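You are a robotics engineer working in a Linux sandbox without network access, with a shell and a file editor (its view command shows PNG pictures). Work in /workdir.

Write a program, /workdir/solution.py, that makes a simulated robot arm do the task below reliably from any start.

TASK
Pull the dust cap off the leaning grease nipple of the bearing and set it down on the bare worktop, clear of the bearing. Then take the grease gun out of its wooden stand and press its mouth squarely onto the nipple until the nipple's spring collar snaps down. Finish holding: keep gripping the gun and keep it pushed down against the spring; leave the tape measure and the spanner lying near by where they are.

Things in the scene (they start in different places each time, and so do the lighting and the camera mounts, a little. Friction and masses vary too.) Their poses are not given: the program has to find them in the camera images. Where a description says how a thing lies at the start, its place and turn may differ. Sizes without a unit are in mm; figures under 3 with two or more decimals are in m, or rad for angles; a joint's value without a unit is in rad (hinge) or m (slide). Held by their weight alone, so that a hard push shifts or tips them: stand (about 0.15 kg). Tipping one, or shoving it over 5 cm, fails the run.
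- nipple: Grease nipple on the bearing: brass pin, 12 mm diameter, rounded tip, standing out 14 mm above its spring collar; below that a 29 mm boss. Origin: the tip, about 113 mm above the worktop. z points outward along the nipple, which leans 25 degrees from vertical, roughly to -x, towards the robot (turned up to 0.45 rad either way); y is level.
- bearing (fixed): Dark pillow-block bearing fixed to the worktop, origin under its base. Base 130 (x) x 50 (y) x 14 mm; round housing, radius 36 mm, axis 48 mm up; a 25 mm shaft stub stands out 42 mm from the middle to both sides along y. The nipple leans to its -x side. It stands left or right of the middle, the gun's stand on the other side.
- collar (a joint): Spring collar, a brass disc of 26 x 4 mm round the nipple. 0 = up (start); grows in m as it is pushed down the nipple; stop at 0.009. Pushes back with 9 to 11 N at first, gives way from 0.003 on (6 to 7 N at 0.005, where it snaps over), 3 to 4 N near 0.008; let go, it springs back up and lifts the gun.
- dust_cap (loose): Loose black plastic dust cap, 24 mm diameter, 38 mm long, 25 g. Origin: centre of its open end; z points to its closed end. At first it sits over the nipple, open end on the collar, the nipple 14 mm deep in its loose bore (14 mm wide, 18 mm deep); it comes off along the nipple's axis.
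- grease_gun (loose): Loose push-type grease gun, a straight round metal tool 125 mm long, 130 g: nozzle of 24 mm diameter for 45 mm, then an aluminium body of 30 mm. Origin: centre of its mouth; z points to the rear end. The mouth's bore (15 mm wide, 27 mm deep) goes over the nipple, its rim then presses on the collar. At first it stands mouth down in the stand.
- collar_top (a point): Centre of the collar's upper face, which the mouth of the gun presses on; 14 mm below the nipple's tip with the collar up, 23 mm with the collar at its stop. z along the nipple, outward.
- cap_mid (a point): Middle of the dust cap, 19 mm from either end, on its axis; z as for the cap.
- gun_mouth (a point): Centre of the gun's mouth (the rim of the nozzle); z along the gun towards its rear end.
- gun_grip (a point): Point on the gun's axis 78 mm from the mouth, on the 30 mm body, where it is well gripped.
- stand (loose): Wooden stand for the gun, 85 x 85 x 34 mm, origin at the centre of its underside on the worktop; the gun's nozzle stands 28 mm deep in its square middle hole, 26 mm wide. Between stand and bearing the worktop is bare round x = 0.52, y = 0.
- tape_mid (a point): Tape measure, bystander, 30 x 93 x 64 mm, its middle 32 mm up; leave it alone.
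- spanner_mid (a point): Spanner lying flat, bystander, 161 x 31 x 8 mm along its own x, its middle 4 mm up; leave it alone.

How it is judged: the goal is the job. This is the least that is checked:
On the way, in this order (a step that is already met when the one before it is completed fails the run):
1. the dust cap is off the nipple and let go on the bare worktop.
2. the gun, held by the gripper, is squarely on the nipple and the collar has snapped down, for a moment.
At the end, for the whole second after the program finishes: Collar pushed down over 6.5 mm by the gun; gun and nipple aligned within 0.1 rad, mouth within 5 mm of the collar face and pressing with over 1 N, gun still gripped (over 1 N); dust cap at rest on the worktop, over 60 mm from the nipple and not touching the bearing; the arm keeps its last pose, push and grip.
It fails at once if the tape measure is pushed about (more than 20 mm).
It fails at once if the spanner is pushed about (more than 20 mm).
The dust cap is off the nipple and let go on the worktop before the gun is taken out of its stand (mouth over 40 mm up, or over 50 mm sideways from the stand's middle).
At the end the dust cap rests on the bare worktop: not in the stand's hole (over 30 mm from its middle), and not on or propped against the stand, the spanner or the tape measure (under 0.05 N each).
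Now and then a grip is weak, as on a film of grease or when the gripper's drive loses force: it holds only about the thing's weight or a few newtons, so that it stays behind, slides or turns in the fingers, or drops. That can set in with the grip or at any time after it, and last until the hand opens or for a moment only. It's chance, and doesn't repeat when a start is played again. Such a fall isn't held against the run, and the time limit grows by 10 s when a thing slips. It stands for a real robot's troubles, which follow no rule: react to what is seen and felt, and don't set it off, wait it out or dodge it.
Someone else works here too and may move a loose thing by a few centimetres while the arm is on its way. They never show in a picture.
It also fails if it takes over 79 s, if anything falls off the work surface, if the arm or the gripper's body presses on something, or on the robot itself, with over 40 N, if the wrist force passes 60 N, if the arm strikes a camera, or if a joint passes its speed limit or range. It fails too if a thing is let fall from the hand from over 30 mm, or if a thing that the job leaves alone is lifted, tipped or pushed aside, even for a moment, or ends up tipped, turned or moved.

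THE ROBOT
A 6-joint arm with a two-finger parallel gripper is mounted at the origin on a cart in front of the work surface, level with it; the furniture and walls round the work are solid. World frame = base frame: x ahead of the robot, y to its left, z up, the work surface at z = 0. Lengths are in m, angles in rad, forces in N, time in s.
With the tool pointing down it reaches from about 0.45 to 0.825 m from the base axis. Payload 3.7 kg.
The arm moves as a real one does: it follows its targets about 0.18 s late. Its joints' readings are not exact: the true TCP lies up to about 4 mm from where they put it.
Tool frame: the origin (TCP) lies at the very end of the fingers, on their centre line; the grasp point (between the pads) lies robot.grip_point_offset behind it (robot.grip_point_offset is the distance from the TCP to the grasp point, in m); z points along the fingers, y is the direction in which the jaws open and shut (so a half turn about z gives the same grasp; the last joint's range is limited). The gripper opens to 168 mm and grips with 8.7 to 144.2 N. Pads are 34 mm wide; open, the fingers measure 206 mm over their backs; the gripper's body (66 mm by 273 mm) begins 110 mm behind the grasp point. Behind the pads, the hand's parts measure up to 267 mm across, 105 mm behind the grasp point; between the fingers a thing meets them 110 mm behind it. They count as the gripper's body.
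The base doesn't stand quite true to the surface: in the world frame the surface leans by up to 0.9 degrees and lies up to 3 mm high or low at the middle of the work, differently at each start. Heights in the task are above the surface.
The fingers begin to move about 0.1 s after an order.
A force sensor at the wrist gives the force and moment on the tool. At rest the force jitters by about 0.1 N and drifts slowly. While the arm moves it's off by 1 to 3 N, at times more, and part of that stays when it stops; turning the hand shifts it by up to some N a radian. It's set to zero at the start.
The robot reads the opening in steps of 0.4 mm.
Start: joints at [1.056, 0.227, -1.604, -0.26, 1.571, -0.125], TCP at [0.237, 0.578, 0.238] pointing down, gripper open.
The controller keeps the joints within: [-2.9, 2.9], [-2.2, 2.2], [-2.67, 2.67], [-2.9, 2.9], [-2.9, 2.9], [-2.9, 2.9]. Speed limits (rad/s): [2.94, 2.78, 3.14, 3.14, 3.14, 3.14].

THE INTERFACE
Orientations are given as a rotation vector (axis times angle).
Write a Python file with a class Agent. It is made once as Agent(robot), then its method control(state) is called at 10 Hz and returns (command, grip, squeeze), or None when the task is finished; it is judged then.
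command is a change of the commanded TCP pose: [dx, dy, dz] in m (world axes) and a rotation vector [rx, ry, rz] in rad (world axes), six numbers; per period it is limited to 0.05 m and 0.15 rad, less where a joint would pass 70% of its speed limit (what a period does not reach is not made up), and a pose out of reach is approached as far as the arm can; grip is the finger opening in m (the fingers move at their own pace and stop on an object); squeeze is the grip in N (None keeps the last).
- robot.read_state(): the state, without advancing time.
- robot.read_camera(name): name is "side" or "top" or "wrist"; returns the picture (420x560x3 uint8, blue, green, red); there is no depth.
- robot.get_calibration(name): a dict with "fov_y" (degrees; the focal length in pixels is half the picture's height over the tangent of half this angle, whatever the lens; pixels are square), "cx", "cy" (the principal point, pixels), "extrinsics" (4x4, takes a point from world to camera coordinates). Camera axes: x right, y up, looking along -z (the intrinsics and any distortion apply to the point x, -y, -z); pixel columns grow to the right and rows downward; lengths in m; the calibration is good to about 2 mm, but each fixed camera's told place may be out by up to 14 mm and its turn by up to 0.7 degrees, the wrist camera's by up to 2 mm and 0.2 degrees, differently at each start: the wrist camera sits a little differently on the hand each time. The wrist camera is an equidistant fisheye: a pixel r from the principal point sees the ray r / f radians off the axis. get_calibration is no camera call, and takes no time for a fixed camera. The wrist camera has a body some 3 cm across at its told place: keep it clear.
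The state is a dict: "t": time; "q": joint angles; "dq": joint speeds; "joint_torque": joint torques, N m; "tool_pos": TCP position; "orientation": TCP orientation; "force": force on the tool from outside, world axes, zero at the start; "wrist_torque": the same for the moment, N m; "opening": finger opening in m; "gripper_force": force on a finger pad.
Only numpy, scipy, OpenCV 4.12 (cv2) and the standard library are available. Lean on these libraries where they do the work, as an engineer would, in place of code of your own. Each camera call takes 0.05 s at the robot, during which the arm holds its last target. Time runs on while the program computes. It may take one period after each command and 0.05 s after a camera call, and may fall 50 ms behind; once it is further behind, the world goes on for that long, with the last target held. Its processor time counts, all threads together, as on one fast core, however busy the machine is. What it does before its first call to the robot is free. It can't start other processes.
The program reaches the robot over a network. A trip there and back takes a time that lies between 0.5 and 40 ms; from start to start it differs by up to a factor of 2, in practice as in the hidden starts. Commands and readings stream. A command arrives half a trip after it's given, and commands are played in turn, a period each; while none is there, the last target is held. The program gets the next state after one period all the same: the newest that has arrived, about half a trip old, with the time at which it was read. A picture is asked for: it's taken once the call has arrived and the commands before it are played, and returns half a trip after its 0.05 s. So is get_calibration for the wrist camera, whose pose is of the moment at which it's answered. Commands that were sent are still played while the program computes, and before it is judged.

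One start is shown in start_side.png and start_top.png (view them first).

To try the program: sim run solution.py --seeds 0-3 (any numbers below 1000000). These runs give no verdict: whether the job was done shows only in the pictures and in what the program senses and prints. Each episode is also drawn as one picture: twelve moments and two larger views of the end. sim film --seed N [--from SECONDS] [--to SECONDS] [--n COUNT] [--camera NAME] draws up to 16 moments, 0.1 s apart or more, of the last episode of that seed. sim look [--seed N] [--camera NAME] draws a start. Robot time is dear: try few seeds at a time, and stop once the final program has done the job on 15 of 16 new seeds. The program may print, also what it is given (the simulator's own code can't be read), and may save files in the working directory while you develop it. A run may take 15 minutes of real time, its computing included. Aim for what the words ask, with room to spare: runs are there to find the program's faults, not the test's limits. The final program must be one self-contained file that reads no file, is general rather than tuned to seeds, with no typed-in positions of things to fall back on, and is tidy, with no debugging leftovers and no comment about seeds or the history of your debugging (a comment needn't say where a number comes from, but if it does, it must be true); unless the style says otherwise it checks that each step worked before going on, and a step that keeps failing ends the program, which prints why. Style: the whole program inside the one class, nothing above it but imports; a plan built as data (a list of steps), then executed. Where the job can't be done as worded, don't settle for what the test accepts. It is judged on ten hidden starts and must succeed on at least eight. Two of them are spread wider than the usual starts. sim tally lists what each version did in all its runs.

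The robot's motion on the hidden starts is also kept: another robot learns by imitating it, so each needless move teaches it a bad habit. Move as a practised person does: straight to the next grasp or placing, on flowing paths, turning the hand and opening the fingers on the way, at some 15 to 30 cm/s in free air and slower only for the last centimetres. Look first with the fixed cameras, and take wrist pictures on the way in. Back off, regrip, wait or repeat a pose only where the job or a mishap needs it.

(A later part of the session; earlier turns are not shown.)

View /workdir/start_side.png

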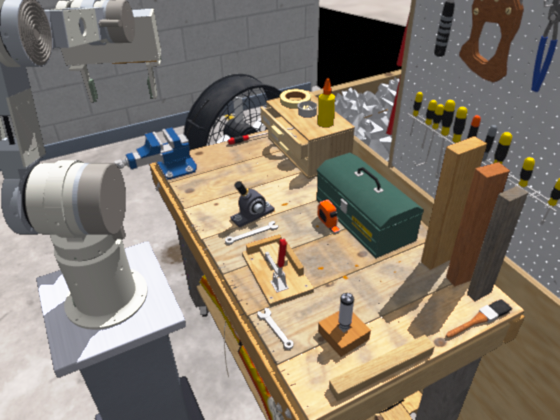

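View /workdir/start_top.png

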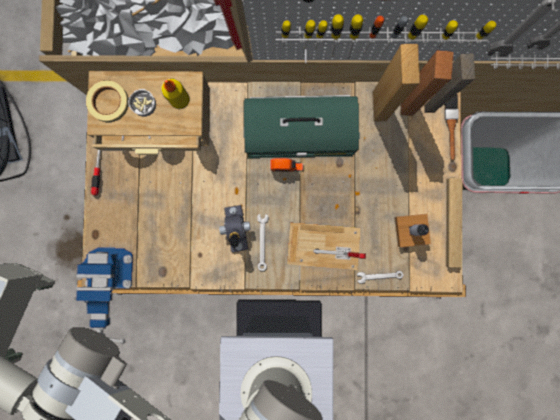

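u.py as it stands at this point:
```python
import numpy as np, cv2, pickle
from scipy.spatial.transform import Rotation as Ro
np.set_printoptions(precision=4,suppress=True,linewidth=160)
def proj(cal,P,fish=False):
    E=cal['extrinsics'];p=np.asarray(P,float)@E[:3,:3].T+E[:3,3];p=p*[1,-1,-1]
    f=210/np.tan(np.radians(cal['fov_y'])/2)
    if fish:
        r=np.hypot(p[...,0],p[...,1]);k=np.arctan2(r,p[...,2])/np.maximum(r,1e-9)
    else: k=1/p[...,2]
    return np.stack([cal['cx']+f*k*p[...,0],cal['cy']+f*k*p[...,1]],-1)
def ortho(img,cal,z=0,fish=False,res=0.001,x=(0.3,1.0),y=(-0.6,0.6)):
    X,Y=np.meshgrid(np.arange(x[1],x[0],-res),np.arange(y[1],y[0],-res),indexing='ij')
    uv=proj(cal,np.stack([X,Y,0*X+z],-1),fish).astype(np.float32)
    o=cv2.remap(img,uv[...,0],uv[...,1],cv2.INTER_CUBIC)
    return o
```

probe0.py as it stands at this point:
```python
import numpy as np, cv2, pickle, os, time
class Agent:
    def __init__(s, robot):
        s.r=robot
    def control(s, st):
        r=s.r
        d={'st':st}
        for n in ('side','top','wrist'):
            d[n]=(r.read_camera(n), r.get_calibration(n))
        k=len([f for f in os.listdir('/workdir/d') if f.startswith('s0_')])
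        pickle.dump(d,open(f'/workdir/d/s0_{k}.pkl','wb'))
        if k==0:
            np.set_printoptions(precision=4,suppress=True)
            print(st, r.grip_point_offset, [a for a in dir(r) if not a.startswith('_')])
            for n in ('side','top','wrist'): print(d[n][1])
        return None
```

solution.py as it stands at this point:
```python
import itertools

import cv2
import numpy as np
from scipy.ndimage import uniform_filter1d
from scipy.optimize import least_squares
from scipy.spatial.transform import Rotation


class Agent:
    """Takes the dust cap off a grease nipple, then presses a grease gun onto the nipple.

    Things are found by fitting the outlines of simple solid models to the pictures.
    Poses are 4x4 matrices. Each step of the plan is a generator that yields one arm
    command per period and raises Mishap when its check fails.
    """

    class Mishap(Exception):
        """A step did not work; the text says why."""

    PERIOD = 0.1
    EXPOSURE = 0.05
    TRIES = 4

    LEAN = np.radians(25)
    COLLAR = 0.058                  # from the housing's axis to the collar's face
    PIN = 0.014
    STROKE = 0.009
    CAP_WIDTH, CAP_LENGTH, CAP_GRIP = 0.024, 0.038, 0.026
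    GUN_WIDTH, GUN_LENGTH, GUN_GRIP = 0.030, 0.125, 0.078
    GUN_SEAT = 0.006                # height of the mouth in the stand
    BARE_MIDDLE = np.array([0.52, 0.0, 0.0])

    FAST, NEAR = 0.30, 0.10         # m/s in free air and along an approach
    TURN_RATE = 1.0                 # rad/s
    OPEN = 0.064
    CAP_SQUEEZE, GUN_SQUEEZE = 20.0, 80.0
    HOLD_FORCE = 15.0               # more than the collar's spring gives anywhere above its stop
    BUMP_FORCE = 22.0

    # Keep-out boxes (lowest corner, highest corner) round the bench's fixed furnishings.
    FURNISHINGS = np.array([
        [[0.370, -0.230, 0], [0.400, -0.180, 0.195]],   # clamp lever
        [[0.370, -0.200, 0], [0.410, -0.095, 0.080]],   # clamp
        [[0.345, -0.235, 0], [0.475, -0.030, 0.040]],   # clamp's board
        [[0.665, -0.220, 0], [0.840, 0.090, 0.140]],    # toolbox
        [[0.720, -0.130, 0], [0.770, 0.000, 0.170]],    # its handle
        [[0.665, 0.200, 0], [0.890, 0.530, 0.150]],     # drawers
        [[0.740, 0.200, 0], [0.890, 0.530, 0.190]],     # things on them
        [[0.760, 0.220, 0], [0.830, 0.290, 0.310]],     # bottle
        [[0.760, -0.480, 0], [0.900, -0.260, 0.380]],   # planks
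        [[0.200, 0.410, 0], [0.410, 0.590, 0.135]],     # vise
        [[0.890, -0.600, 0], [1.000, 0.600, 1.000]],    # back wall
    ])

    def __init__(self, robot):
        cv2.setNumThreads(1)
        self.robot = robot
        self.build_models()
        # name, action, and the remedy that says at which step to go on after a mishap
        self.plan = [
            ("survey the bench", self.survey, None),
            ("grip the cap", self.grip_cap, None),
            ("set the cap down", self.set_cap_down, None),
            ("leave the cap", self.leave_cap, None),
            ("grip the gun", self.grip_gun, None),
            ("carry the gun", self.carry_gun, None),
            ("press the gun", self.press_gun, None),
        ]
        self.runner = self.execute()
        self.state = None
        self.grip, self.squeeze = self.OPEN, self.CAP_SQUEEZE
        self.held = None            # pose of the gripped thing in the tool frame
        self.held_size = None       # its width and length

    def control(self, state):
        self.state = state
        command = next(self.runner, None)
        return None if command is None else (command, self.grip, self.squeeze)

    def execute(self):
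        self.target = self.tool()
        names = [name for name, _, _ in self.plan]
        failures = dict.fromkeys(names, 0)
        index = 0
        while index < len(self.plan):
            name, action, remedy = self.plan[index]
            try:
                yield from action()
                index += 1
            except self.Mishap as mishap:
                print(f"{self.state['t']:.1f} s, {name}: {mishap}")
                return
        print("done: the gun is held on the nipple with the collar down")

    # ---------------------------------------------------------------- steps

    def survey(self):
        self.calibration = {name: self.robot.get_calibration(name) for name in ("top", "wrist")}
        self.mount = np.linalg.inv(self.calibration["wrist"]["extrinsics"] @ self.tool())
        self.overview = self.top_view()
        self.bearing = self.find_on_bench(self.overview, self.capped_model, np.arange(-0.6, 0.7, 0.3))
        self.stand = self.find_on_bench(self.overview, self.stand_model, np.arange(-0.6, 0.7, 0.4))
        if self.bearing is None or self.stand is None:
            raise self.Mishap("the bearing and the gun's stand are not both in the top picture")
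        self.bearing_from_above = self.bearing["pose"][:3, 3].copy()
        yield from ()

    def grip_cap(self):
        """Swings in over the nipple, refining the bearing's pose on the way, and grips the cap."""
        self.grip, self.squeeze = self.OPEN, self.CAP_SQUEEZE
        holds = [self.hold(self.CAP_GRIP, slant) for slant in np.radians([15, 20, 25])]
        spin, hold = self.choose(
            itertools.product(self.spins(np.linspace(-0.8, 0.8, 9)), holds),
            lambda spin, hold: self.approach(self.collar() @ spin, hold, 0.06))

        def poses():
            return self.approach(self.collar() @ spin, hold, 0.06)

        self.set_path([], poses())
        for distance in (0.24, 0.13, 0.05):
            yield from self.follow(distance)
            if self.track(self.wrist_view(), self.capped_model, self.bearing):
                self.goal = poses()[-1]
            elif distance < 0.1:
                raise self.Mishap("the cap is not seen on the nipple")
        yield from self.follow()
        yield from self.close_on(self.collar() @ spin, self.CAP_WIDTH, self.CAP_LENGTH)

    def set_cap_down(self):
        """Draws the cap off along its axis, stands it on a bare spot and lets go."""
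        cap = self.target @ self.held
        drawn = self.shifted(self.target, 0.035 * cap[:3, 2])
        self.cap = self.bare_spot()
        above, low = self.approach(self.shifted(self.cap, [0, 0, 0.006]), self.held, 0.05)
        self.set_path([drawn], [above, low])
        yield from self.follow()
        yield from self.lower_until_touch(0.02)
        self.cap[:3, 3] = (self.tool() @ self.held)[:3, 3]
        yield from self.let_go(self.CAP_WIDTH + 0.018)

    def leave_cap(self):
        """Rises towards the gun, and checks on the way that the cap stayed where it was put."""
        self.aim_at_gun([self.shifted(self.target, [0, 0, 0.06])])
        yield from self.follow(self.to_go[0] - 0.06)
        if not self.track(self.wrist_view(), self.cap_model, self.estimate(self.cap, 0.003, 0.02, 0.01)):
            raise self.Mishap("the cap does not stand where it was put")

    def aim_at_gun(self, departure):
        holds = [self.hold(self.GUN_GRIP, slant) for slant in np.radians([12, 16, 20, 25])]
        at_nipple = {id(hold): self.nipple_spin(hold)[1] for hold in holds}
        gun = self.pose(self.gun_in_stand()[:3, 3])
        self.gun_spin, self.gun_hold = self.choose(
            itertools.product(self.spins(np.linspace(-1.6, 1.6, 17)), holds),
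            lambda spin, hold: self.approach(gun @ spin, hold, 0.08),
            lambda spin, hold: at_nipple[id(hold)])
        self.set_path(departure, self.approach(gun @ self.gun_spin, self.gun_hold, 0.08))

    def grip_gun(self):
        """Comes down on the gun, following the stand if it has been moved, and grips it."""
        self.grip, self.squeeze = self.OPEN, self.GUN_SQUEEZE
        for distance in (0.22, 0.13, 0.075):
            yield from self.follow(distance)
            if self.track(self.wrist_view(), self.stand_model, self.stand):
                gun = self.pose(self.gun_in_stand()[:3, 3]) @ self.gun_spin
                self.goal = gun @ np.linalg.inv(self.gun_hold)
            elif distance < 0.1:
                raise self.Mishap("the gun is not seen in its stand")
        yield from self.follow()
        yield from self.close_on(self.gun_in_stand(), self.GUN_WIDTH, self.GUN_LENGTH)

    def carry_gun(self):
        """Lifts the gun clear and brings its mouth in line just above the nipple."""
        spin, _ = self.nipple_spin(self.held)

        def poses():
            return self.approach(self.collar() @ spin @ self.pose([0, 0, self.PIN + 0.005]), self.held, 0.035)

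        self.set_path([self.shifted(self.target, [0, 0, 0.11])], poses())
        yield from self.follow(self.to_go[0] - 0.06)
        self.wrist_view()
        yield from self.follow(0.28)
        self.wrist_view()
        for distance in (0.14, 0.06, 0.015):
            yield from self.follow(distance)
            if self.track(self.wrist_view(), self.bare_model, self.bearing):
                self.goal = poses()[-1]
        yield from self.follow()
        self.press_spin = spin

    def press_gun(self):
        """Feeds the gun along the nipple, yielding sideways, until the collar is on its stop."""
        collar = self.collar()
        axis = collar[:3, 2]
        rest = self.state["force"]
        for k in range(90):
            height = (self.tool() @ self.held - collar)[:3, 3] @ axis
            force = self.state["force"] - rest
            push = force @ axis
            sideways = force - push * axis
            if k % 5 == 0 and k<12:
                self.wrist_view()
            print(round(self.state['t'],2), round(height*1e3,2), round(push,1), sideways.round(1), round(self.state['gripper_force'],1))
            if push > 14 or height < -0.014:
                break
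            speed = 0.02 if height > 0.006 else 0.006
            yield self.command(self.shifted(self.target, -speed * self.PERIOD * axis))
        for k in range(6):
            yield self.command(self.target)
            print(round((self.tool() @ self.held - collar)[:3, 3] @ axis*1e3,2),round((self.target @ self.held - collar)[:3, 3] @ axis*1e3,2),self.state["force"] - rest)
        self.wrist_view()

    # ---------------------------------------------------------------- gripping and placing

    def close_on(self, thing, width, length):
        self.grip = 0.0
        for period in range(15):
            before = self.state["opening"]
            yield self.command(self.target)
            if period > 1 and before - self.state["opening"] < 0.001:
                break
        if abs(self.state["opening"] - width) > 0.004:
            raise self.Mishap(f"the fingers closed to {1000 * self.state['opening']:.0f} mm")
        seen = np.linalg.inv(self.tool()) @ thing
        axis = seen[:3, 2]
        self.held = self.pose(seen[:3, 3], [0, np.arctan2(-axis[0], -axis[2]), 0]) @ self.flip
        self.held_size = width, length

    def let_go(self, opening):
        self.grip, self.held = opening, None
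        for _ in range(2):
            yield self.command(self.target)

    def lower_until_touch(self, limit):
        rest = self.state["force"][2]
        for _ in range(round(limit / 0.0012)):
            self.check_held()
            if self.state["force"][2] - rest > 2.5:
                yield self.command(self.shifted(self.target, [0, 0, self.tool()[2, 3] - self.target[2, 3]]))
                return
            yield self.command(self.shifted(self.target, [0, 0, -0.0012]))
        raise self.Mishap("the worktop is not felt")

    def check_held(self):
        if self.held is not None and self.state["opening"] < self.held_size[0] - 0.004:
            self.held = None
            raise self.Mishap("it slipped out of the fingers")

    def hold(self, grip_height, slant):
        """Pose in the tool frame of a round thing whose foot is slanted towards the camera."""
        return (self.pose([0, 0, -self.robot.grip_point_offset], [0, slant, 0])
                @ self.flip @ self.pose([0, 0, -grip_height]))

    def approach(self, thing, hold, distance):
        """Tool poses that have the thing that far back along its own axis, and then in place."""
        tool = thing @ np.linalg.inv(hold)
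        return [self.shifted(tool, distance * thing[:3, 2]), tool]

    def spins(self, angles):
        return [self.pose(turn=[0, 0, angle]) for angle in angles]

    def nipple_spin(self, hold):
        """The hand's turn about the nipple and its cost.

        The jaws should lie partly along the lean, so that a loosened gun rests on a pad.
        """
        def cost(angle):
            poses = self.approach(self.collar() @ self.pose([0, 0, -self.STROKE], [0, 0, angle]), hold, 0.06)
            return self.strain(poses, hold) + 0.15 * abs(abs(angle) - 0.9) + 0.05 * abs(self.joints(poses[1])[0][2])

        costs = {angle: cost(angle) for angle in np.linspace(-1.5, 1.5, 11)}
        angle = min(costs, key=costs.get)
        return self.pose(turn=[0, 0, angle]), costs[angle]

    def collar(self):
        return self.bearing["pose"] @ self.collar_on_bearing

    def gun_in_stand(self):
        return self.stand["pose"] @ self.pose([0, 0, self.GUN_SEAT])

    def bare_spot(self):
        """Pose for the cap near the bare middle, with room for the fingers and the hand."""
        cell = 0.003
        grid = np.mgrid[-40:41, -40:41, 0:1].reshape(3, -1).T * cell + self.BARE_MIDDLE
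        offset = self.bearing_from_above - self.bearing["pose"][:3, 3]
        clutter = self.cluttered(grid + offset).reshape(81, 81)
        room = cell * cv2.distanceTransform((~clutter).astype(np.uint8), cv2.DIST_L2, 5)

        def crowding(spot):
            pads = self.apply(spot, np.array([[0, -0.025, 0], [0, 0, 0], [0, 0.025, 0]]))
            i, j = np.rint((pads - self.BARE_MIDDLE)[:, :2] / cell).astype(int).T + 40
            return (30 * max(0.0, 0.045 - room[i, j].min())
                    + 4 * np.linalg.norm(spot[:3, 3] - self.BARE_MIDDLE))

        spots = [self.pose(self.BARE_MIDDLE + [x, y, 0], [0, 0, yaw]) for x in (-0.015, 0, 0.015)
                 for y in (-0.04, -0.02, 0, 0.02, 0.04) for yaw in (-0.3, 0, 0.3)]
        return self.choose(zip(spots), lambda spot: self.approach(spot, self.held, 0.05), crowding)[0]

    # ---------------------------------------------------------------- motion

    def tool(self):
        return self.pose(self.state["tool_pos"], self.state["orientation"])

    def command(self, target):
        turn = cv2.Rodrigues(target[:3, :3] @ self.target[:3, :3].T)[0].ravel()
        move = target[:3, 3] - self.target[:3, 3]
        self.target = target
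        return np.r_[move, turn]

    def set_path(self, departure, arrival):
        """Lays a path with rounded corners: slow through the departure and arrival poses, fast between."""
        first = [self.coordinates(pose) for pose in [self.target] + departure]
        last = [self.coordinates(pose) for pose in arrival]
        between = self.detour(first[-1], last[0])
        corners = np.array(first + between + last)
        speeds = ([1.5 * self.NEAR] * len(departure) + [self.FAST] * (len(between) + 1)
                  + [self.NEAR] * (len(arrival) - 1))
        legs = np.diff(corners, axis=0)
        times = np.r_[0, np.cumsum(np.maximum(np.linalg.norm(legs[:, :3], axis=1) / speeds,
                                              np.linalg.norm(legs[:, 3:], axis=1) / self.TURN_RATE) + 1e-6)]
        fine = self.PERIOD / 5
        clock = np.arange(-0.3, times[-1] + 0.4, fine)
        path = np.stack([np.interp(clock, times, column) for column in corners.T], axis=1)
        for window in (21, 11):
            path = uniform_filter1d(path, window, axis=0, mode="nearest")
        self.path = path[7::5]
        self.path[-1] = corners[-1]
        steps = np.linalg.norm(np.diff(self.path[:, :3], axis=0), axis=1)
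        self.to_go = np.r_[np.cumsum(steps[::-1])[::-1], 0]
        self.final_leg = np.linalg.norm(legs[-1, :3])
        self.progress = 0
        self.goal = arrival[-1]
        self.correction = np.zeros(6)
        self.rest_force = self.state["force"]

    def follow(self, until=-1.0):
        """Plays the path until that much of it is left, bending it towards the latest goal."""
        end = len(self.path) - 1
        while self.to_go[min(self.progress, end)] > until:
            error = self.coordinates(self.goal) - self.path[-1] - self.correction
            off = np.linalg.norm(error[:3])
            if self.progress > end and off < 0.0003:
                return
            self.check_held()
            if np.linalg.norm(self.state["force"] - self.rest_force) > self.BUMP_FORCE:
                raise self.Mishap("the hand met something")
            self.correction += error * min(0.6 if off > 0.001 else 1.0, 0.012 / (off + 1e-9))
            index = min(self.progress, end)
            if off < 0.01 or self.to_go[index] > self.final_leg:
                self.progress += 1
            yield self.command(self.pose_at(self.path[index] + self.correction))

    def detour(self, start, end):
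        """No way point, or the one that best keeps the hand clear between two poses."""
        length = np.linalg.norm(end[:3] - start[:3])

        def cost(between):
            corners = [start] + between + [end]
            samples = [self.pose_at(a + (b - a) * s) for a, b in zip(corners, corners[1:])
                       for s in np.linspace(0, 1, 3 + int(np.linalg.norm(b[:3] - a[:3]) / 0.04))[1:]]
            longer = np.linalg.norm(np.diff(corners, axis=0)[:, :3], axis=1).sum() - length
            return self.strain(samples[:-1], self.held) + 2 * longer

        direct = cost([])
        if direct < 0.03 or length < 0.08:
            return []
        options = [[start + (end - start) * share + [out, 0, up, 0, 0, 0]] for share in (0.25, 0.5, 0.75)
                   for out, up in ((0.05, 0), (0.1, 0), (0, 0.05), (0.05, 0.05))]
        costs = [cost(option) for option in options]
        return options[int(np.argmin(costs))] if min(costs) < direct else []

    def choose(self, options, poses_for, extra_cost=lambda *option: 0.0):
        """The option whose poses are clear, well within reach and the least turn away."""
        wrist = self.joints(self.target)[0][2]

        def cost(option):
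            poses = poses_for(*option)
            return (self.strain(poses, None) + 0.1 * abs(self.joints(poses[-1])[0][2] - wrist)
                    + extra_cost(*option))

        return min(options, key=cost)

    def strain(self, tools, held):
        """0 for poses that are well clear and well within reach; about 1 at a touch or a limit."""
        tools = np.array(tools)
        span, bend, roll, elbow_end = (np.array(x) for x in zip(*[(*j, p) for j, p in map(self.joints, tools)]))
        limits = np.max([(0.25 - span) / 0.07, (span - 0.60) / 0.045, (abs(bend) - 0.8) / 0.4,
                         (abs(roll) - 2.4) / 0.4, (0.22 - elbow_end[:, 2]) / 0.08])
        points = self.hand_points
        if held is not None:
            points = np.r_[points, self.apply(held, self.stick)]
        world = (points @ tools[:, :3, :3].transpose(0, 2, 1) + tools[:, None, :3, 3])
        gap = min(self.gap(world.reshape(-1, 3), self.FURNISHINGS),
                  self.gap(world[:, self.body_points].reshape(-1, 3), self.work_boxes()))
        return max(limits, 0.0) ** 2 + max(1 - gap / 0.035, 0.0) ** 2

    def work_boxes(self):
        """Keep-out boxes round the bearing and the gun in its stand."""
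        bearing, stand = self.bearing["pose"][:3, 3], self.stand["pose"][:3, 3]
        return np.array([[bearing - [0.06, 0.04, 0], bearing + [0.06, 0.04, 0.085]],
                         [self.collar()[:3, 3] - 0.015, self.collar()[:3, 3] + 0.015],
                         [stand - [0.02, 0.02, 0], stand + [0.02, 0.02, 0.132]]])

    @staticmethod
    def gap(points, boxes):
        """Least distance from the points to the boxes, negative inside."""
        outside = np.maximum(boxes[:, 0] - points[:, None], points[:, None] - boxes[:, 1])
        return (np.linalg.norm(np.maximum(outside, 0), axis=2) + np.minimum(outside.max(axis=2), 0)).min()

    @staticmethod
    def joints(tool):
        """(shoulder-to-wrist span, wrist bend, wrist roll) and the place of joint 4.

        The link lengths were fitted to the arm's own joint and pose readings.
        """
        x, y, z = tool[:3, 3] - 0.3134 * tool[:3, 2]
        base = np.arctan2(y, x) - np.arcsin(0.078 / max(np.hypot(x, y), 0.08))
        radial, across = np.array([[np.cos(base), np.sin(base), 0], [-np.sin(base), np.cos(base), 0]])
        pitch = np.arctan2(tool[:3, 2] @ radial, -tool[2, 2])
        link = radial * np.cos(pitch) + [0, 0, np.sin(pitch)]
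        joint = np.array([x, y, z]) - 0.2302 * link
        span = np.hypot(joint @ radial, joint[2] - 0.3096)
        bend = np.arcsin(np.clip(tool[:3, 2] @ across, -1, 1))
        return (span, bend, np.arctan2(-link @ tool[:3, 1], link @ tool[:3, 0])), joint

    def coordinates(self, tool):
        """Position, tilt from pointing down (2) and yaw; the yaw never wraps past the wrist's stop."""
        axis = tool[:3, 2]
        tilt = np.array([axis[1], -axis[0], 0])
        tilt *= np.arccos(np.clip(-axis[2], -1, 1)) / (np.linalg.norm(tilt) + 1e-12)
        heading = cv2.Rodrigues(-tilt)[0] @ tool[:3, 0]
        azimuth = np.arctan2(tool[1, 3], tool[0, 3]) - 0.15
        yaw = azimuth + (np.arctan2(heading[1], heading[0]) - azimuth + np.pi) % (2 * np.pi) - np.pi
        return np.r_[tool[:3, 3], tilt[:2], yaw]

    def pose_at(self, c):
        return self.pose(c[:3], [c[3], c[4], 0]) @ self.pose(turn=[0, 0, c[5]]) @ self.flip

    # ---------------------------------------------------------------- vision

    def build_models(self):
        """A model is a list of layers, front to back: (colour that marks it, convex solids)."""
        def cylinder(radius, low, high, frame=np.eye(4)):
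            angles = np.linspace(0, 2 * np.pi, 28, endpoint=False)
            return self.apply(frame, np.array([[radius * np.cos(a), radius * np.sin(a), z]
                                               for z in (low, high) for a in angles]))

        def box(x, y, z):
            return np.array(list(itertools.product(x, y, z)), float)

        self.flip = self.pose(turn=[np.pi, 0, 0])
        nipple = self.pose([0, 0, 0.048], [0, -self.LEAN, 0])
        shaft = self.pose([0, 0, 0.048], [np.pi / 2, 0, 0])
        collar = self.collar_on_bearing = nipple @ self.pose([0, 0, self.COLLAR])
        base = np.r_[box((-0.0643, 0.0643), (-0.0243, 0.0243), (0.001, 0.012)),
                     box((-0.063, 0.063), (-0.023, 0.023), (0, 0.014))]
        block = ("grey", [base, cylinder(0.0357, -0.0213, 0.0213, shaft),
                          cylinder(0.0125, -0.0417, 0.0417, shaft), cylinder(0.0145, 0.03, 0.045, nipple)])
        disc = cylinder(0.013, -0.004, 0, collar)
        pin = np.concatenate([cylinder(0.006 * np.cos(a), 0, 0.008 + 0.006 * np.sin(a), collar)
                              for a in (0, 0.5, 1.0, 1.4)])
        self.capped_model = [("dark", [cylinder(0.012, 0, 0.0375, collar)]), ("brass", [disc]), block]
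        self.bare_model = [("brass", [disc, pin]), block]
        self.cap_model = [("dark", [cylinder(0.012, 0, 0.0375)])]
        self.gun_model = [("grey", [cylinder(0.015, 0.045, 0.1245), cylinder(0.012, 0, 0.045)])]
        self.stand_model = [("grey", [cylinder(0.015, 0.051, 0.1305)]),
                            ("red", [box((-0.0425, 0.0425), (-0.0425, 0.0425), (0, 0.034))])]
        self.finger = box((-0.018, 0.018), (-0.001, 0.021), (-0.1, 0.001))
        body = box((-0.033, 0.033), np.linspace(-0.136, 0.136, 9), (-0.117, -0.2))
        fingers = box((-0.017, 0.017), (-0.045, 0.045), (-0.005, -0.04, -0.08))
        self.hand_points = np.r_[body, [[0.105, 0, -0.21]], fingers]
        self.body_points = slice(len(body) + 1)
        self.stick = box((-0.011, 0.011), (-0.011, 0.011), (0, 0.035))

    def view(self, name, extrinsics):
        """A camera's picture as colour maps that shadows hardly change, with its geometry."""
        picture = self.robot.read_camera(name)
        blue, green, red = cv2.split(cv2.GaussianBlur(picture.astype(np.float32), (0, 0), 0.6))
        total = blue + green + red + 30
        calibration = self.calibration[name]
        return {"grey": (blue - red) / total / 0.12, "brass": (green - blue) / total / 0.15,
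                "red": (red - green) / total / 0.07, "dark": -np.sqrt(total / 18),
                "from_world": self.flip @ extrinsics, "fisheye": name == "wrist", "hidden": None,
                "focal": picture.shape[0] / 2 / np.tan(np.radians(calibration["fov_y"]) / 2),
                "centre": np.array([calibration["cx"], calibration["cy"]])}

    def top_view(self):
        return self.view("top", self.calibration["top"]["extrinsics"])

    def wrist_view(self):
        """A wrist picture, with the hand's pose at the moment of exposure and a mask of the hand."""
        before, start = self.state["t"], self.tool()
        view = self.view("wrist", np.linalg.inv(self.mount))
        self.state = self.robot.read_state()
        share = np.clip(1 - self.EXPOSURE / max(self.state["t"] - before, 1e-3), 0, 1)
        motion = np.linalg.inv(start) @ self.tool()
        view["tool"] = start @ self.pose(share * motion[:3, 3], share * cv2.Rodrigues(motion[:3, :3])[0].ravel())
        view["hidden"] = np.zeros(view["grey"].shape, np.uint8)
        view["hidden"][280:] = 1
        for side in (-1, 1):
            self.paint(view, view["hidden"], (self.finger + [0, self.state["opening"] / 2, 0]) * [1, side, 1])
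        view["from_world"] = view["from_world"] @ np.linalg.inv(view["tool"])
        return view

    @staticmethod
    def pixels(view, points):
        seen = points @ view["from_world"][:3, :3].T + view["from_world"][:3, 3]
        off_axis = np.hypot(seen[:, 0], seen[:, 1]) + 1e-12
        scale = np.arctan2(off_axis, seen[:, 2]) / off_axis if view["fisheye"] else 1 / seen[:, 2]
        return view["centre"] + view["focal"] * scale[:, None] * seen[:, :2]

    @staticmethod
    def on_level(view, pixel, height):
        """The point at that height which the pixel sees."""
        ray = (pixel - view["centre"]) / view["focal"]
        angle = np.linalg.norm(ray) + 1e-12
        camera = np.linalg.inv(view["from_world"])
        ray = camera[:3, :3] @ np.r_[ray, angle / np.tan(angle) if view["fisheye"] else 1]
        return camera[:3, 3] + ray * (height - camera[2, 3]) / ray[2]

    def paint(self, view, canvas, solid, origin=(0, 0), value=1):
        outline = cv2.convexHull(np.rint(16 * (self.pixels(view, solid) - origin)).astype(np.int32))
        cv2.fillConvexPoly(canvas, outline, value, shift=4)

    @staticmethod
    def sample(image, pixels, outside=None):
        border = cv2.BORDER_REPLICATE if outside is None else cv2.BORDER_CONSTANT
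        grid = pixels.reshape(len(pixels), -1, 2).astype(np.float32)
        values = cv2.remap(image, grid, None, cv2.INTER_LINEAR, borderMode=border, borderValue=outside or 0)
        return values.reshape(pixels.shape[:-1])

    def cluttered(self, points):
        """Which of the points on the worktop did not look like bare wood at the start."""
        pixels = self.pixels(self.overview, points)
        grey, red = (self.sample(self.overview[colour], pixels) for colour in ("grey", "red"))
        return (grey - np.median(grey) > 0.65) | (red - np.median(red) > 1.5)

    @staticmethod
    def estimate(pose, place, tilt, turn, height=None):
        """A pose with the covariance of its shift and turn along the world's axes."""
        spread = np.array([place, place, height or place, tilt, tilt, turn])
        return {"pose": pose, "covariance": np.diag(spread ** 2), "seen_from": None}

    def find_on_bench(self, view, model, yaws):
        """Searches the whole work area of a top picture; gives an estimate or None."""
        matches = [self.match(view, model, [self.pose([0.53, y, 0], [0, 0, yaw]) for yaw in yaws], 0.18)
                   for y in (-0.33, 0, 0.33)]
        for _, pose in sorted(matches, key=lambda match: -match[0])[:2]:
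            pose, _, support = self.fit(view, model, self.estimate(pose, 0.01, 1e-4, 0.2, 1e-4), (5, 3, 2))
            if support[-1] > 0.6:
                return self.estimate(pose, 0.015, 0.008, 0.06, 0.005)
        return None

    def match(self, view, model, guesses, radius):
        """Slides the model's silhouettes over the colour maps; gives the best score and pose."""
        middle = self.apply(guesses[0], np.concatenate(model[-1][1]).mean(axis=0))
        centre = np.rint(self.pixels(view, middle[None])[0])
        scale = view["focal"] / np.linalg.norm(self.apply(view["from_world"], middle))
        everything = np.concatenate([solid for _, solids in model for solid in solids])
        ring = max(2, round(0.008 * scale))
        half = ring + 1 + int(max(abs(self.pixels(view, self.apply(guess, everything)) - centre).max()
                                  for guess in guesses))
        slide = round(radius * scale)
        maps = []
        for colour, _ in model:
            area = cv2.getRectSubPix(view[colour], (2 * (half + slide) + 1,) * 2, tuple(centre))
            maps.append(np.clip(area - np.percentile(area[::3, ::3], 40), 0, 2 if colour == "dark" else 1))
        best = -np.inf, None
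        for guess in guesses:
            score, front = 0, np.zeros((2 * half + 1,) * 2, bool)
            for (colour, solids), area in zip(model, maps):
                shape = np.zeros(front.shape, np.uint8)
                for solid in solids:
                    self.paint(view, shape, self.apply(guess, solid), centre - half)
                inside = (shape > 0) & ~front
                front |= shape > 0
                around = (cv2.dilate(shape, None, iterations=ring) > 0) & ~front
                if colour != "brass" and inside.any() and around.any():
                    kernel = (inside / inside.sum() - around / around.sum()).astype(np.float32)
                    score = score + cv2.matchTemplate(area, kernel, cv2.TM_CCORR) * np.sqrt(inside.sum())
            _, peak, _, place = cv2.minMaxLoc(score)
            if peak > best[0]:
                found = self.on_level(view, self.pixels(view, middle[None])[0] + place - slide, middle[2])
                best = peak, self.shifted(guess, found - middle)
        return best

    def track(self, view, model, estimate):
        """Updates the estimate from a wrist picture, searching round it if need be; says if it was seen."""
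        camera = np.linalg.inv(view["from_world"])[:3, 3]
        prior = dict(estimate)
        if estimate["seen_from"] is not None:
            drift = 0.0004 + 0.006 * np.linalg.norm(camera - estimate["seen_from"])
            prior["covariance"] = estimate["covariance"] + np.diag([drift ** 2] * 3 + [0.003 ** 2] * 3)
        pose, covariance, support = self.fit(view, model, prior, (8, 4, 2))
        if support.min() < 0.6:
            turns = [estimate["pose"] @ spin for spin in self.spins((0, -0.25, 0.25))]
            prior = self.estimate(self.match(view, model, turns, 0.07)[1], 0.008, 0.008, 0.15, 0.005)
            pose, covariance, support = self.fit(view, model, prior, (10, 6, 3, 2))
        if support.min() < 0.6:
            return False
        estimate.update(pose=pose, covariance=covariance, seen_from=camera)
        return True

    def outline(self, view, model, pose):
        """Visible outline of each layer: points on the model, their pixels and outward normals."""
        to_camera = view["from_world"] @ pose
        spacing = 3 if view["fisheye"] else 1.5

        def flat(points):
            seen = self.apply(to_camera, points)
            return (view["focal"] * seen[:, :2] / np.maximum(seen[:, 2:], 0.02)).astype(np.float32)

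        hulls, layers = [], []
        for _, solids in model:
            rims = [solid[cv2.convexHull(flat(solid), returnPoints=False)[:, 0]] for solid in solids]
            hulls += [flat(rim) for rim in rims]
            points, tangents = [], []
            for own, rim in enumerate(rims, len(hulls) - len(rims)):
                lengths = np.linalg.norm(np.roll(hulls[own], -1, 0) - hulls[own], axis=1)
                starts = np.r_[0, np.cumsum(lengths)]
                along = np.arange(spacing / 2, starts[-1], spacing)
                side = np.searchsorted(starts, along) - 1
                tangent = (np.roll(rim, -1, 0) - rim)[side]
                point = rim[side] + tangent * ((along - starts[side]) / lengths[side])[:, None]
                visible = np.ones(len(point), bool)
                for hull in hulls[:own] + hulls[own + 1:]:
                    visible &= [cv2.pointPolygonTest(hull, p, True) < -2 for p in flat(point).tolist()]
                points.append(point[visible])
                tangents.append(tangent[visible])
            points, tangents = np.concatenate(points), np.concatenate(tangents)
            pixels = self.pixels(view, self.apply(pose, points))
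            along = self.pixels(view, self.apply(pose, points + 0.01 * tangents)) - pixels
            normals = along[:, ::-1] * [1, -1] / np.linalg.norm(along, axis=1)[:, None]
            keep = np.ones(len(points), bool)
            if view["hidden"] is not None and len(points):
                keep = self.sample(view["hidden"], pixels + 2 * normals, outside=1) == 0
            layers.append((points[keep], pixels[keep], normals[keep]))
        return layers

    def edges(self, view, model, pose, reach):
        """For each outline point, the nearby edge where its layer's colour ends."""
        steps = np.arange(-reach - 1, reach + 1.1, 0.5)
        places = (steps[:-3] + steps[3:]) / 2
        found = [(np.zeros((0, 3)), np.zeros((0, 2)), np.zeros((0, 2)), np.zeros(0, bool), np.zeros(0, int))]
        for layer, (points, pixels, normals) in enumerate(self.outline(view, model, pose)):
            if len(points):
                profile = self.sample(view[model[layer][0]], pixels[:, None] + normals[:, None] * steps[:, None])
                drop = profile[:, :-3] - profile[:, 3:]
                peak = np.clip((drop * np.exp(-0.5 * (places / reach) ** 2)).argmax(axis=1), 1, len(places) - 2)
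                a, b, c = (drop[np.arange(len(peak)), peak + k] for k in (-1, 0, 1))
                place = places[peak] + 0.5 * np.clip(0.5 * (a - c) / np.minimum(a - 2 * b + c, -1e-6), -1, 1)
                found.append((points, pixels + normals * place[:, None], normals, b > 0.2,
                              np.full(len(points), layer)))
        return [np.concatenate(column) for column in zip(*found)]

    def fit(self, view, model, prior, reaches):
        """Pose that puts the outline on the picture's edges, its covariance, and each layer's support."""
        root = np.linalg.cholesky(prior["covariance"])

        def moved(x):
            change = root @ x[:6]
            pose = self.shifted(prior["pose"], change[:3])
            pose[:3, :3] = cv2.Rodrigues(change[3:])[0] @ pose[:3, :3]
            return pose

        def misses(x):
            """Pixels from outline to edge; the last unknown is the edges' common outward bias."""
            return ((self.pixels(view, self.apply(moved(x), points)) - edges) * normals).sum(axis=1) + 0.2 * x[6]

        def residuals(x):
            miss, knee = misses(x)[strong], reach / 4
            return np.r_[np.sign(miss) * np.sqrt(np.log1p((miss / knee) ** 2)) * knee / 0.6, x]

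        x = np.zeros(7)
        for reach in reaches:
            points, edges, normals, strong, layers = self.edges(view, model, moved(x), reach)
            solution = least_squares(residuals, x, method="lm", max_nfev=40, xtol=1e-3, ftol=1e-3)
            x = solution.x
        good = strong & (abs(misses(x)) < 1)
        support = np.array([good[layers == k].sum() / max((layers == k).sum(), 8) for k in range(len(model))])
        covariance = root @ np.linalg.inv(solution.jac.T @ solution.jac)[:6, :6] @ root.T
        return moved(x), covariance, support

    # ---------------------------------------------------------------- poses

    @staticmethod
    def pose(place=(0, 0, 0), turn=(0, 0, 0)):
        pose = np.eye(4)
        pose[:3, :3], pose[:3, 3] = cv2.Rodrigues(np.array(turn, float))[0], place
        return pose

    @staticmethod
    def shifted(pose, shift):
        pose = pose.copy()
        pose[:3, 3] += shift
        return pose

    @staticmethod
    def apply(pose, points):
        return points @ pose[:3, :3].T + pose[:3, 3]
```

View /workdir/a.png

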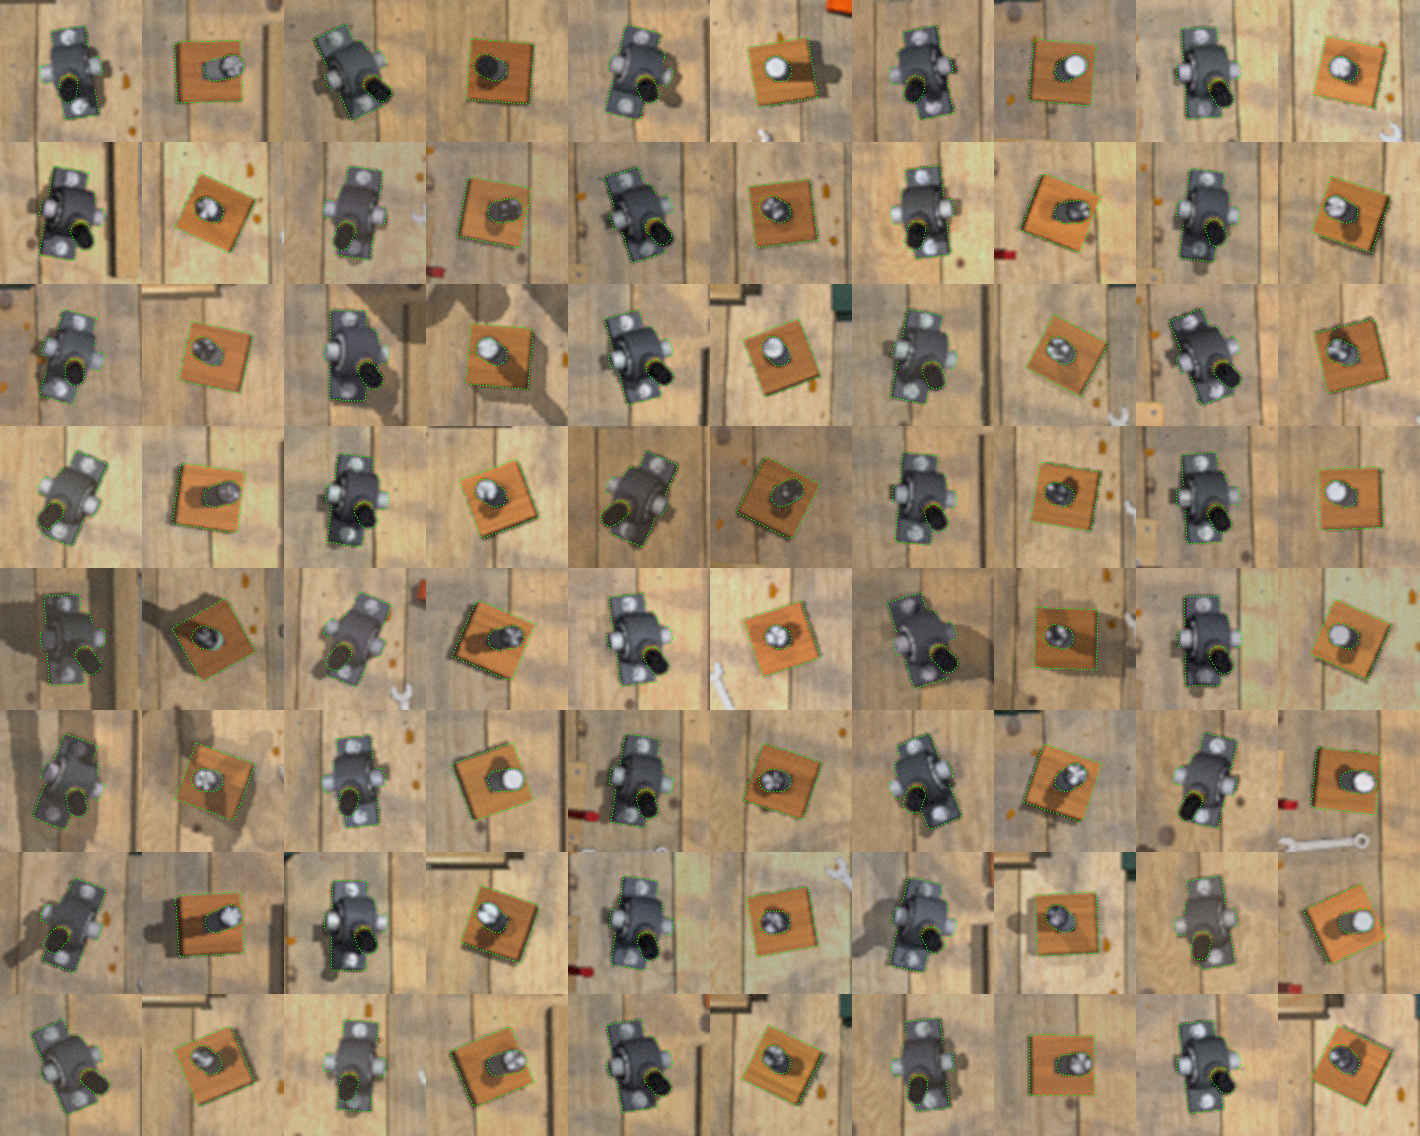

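```bash
cd /workdir; python3 - <<'E'
s=open('solution.py').read()
s=s.replace("""        support = np.array([good[layers == k].sum() / max((layers == k).sum(), 8) for k in range(len(model))])
""","""        support = np.array([good[layers == k].sum() / max((layers == k).sum(), 8) for k in range(len(model))
                            if model[k][0] is not None])
""")
s=s.replace("""("brass", [disc]), block]""","""(None, [disc]), block]""")
s=s.replace("""            if len(points):
                profile""","""            if len(points) and model[layer][0] is not None:
                profile""")
s=s.replace("""        maps = []
        for colour, _ in model:""","""        model, maps = [layer for layer in model if layer[0] is not None], []
        for colour, _ in model:""")
s=s.replace("""if colour != "brass" and inside""","if inside")
open('solution.py','w').write(s)
E
cat > dev.py <<'E'
import numpy as np, pickle, os, time, traceback
ns={};exec(compile(open('/workdir/solution.py').read(),'solution.py','exec'),ns);Base=ns['Agent']
np.set_printoptions(precision=1,suppress=True,linewidth=160)
class Rob:
    def __init__(s,r): s.r=r;s.grip_point_offset=r.grip_point_offset;s.ims=[]
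    def read_camera(s,n): im=s.r.read_camera(n);s.ims.append(im);return im
    def read_state(s): return s.r.read_state()
    def get_calibration(s,n): return s.r.get_calibration(n)
class Agent(Base):
    def __init__(s,r):
        s.views=[];s.fits=[];s.log=[];s.marks=[]
        super().__init__(Rob(r))
        def wrap(n,f):
            def g():
                s.marks.append((n,s.state['t']));return (yield from f())
            return g
        s.plan=[(p[0],wrap(p[0],p[1]))+tuple(p[2:]) for p in s.plan]
    def view(s,n,E):
        v=super().view(n,E);v['id']=len(s.robot.ims)-1;s.views.append((v,s.state['t'],s.state['opening']));return v
    def fit(s,v,m,prior,reaches,*a):
        o=super().fit(v,m,prior,reaches,*a)
        s.fits.append(dict(view=v['id'],E=v['from_world'].copy(),hidden=v['hidden'],model=m,name=next((k for k,x in vars(s).items() if x is m),'?'),prior=dict(prior),out=o,t=s.state['t']));return o
    def control(s,st):
        t=time.process_time()
        try: c=super().control(st)
        except Exception: traceback.print_exc();print(traceback.format_exc());c=None
        c=s.tamper(c)
        s.log.append((st,s.target.copy(),c,time.process_time()-t,None if s.held is None else s.held.copy()))
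        if c is None:
            k=len([f for f in os.listdir('/workdir/d') if f.startswith('r')])
            vs=[({a:b for a,b in v.items() if a not in('grey','red','dark','brass','bright')},t,o) for v,t,o in s.views]
            pickle.dump(dict(ims=s.robot.ims,views=vs,fits=s.fits,log=s.log,marks=s.marks,mount=s.mount,cal=s.calibration),open(f'/workdir/d/r{k}.pkl','wb'))
            print('log',k,[(n,round(t,1)) for n,t in s.marks],'max cpu',round(max(l[3] for l in s.log[:-1]),2))
        return c
    def tamper(s,c): return c
E
cat > show.py <<'E'
from u import *
import sys
from solution import Agent
class R: grip_point_offset=.0115
a=Agent(R())
def load(k): return pickle.load(open(f'd/r{k}.pkl','rb'))
if __name__=='__main__':
  d=load(sys.argv[1]);out=[];lo=int(sys.argv[2]) if len(sys.argv)>2 else 1;hi=int(sys.argv[3]) if len(sys.argv)>3 else 99
  for i,(v,t,o) in enumerate(d['views']):
    if not lo<=i<=hi: continue
    fs=[f for f in d['fits'] if f['view']==i];c=np.array([285,205.]);pts=[]
    for f in fs:
        w=dict(v,from_world=f['E'],hidden=f['hidden']);T=f['out'][0]
        px=np.concatenate([l[1] for l in a.outline(w,f['model'],T)])
        print(i,round(t,1),f['name'],(T[:3,3]*1e3).round(1),T[:3,2].round(3),'col',((T@a.collar_on_bearing)[:3,3]*1e3).round(1) if f['name'] in('capped_model','bare_model') else '',f['out'][2].round(2),(np.sqrt(np.diag(f['out'][1]))[:3]*1e3).round(1))
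        if len(px):c=px.mean(0).round();pts.append(px)
    W=80;S=2.5
    im=cv2.resize(cv2.getRectSubPix(d['ims'][i],(2*W,2*W),tuple(c-.5)),None,fx=S,fy=S,interpolation=cv2.INTER_CUBIC);im=(255*(im/255)**.7).astype('uint8')
    if v['hidden'] is not None:
        h=cv2.resize(cv2.getRectSubPix(v['hidden']*255,(2*W,2*W),tuple(c-.5)),None,fx=S,fy=S);im[cv2.Canny(h,50,100)>0]=(255,0,255)
    for j,px in enumerate(pts):
        for p in px: cv2.circle(im,tuple(((p-c+W+.5)*S-.5).round().astype(int)),1,[(0,255,0),(0,255,255),(255,255,0)][j%3],-1)
    cv2.putText(im,f'{i} {t:.1f}',(5,20),0,.6,(0,0,255),2);out.append(im)
  out+=[out[0]*0]*(-len(out)%4)
  cv2.imwrite('a.png',np.vstack([np.hstack(out[i:i+4]) for i in range(0,len(out),4)]))
E
sim run dev.py --seeds 0; python3 show.py 0
```

View /workdir/a.png

```text
seed 0: ran (20.59 s)
  peaks (forces smoothed over 0.04 s; joint_speed as a share of its limit): {'wrist_N': 44.49, 'joint_speed': 0.4}
  printed:
    15.02 20.38 0.0 [0. 0. 0.] 80.0
    15.12 20.11 1.1 [-0.2  0.2 -0.1] 80.0
    15.22 19.67 1.2 [0. 0. 0.] 80.0
    15.32 17.91 0.8 [-0.2 -0.1 -0.1] 80.0
    15.42 15.61 1.2 [-0.3 -0.1 -0.1] 80.0
    15.6 13.46 1.0 [-0.5 -0.2 -0.3] 80.0
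    15.7 10.04 0.4 [0.2 0.5 0.1] 80.0
    15.8 9.02 0.6 [-0.   0.6  0. ] 80.0
    15.9 7.58 0.7 [0.  0.5 0.1] 80.0
    16.0 5.5 1.1 [0.1 0.4 0.1] 80.0
    16.19 3.33 0.5 [0.3 0.3 0.2] 80.0
    16.29 0.86 0.7 [-0.1  0.  -0. ] 80.0
    16.39 0.73 1.3 [-0.3 -0.  -0.1] 80.0
    16.49 0.38 0.8 [0.1 0.2 0.1] 80.0
    16.59 -0.31 0.6 [-0.2  0.1 -0.1] 80.0
    16.69 -1.06 0.7 [-0.5  0.6 -0.2] 80.0
    16.79 -1.72 0.2 [-0.3  0.1 -0.1] 80.0
    16.89 -2.34 0.5 [ 0.4 -0.1  0.2] 80.0
    16.99 -2.94 5.4 [-0.7 -0.  -0.3] 80.0
    17.09 -3.25 11.7 [-1.2 -0.2 -0.6] 80.0
    17.19 -3.76 11.5 [-1.4 -0.6 -0.7] 80.0
    17.29 -4.37 11.3 [-1.3 -0.6 -0.7] 80.0
    17.39 -4.99 10.8 [-0.8 -0.7 -0.4] 80.0
    17.49 -5.59 10.2 [-1.2 -0.9 -0.6] 80.0
    17.59 -6.21 9.3 [-1.3 -0.3 -0.6] 80.0
    17.69 -6.82 8.9 [-1.2 -0.3 -0.6] 80.0
    17.79 -7.44 8.4 [-0.7 -0.  -0.3] 80.0
    17.89 -8.06 7.3 [-0.3  0.6 -0.1] 80.0
    17.99 -8.69 6.9 [0.2 0.3 0.1] 80.0
    18.09 -9.35 6.4 [0.5 0.1 0.2] 80.0
    18.19 -10.01 5.2 [ 0.4 -0.2  0.2] 80.0
    18.29 -10.65 4.5 [ 1.  -0.   0.4] 80.0
    18.39 -11.29 4.4 [ 0.7 -0.1  0.3] 80.0
    18.49 -11.9 4.2 [ 0.8 -0.   0.3] 80.0
    18.59 -12.12 21.6 [-3.4 -0.2 -1.6] 80.0
    -12.21 -14.0 [-18.3  -2.6  25.1]
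    -12.32 -14.0 [-27.4  -3.4  33.7]
    -12.33 -14.0 [-28.9  -3.6  34.4]
    -12.33 -14.0 [-29.4  -3.9  34.5]
    -12.34 -14.0 [-29.7  -4.   34.6]
    -12.34 -14.0 [-29.7  -3.8  34.8]
    done: the gun is held on the nipple with the collar down
    log 0 [('survey the bench', 0.0), ('grip the cap', 0.0), ('set the cap down', 3.9), ('leave the cap', 6.9), ('grip the gun', 7.5), ('carry the gun', 10.9), ('press the gun', 14.9)] max cpu 0.08
seed 0 drawn, picture: /workdir/pics/film_3_0.png
1 run
1 1.3 capped_model [576.7 189.7   1.5] [-0.004 -0.004  1.   ] col [552.2 184.9 102. ] [1. 1.] [0.7 1.1 1.7]
2 1.8 capped_model [575.4 190.3   2.1] [-0.004 -0.006  1.   ] col [550.9 185.3 102.6] [0.98 1.  ] [0.3 0.5 1.3]
3 2.3 capped_model [574.3 191.4   2.3] [-0.003 -0.012  1.   ] col [549.9 185.9 102.7] [1.   0.98] [0.2 0.2 1.1]
4 7.5 cap_model [521.3  -1.1   0.9] [ 0.01  -0.016  1.   ] col  [1.] [1.1 0.2 1.9]
5 8.3 stand_model [ 532.8 -396.5   -3.5] [ 0.011 -0.011  1.   ] col  [0.87 1.  ] [0.4 0.5 0.8]
6 8.7 stand_model [ 532.2 -396.1   -3.6] [ 0.01  -0.016  1.   ] col  [0.86 1.  ] [0.3 0.2 0.8]
7 9.1 stand_model [ 531.9 -394.8   -3.2] [ 0.009 -0.019  1.   ] col  [0.88 1.  ] [0.3 0.1 0.8]
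10 13.5 bare_model [573.1 192.5   3. ] [ 0.002 -0.012  1.   ] col [549.1 187.1 103.6] [1. 1.] [0.1 0.5 1.1]
11 13.9 bare_model [573.7 191.4   3. ] [ 0.005 -0.009  1.   ] col [550.  186.3 103.6] [1.   0.98] [0.2 0.2 1.1]
12 14.2 bare_model [574.1 190.4   2.7] [ 0.007 -0.008  1.   ] col [550.7 185.3 103.4] [1. 1.] [0.2 0.2 1. ]
```

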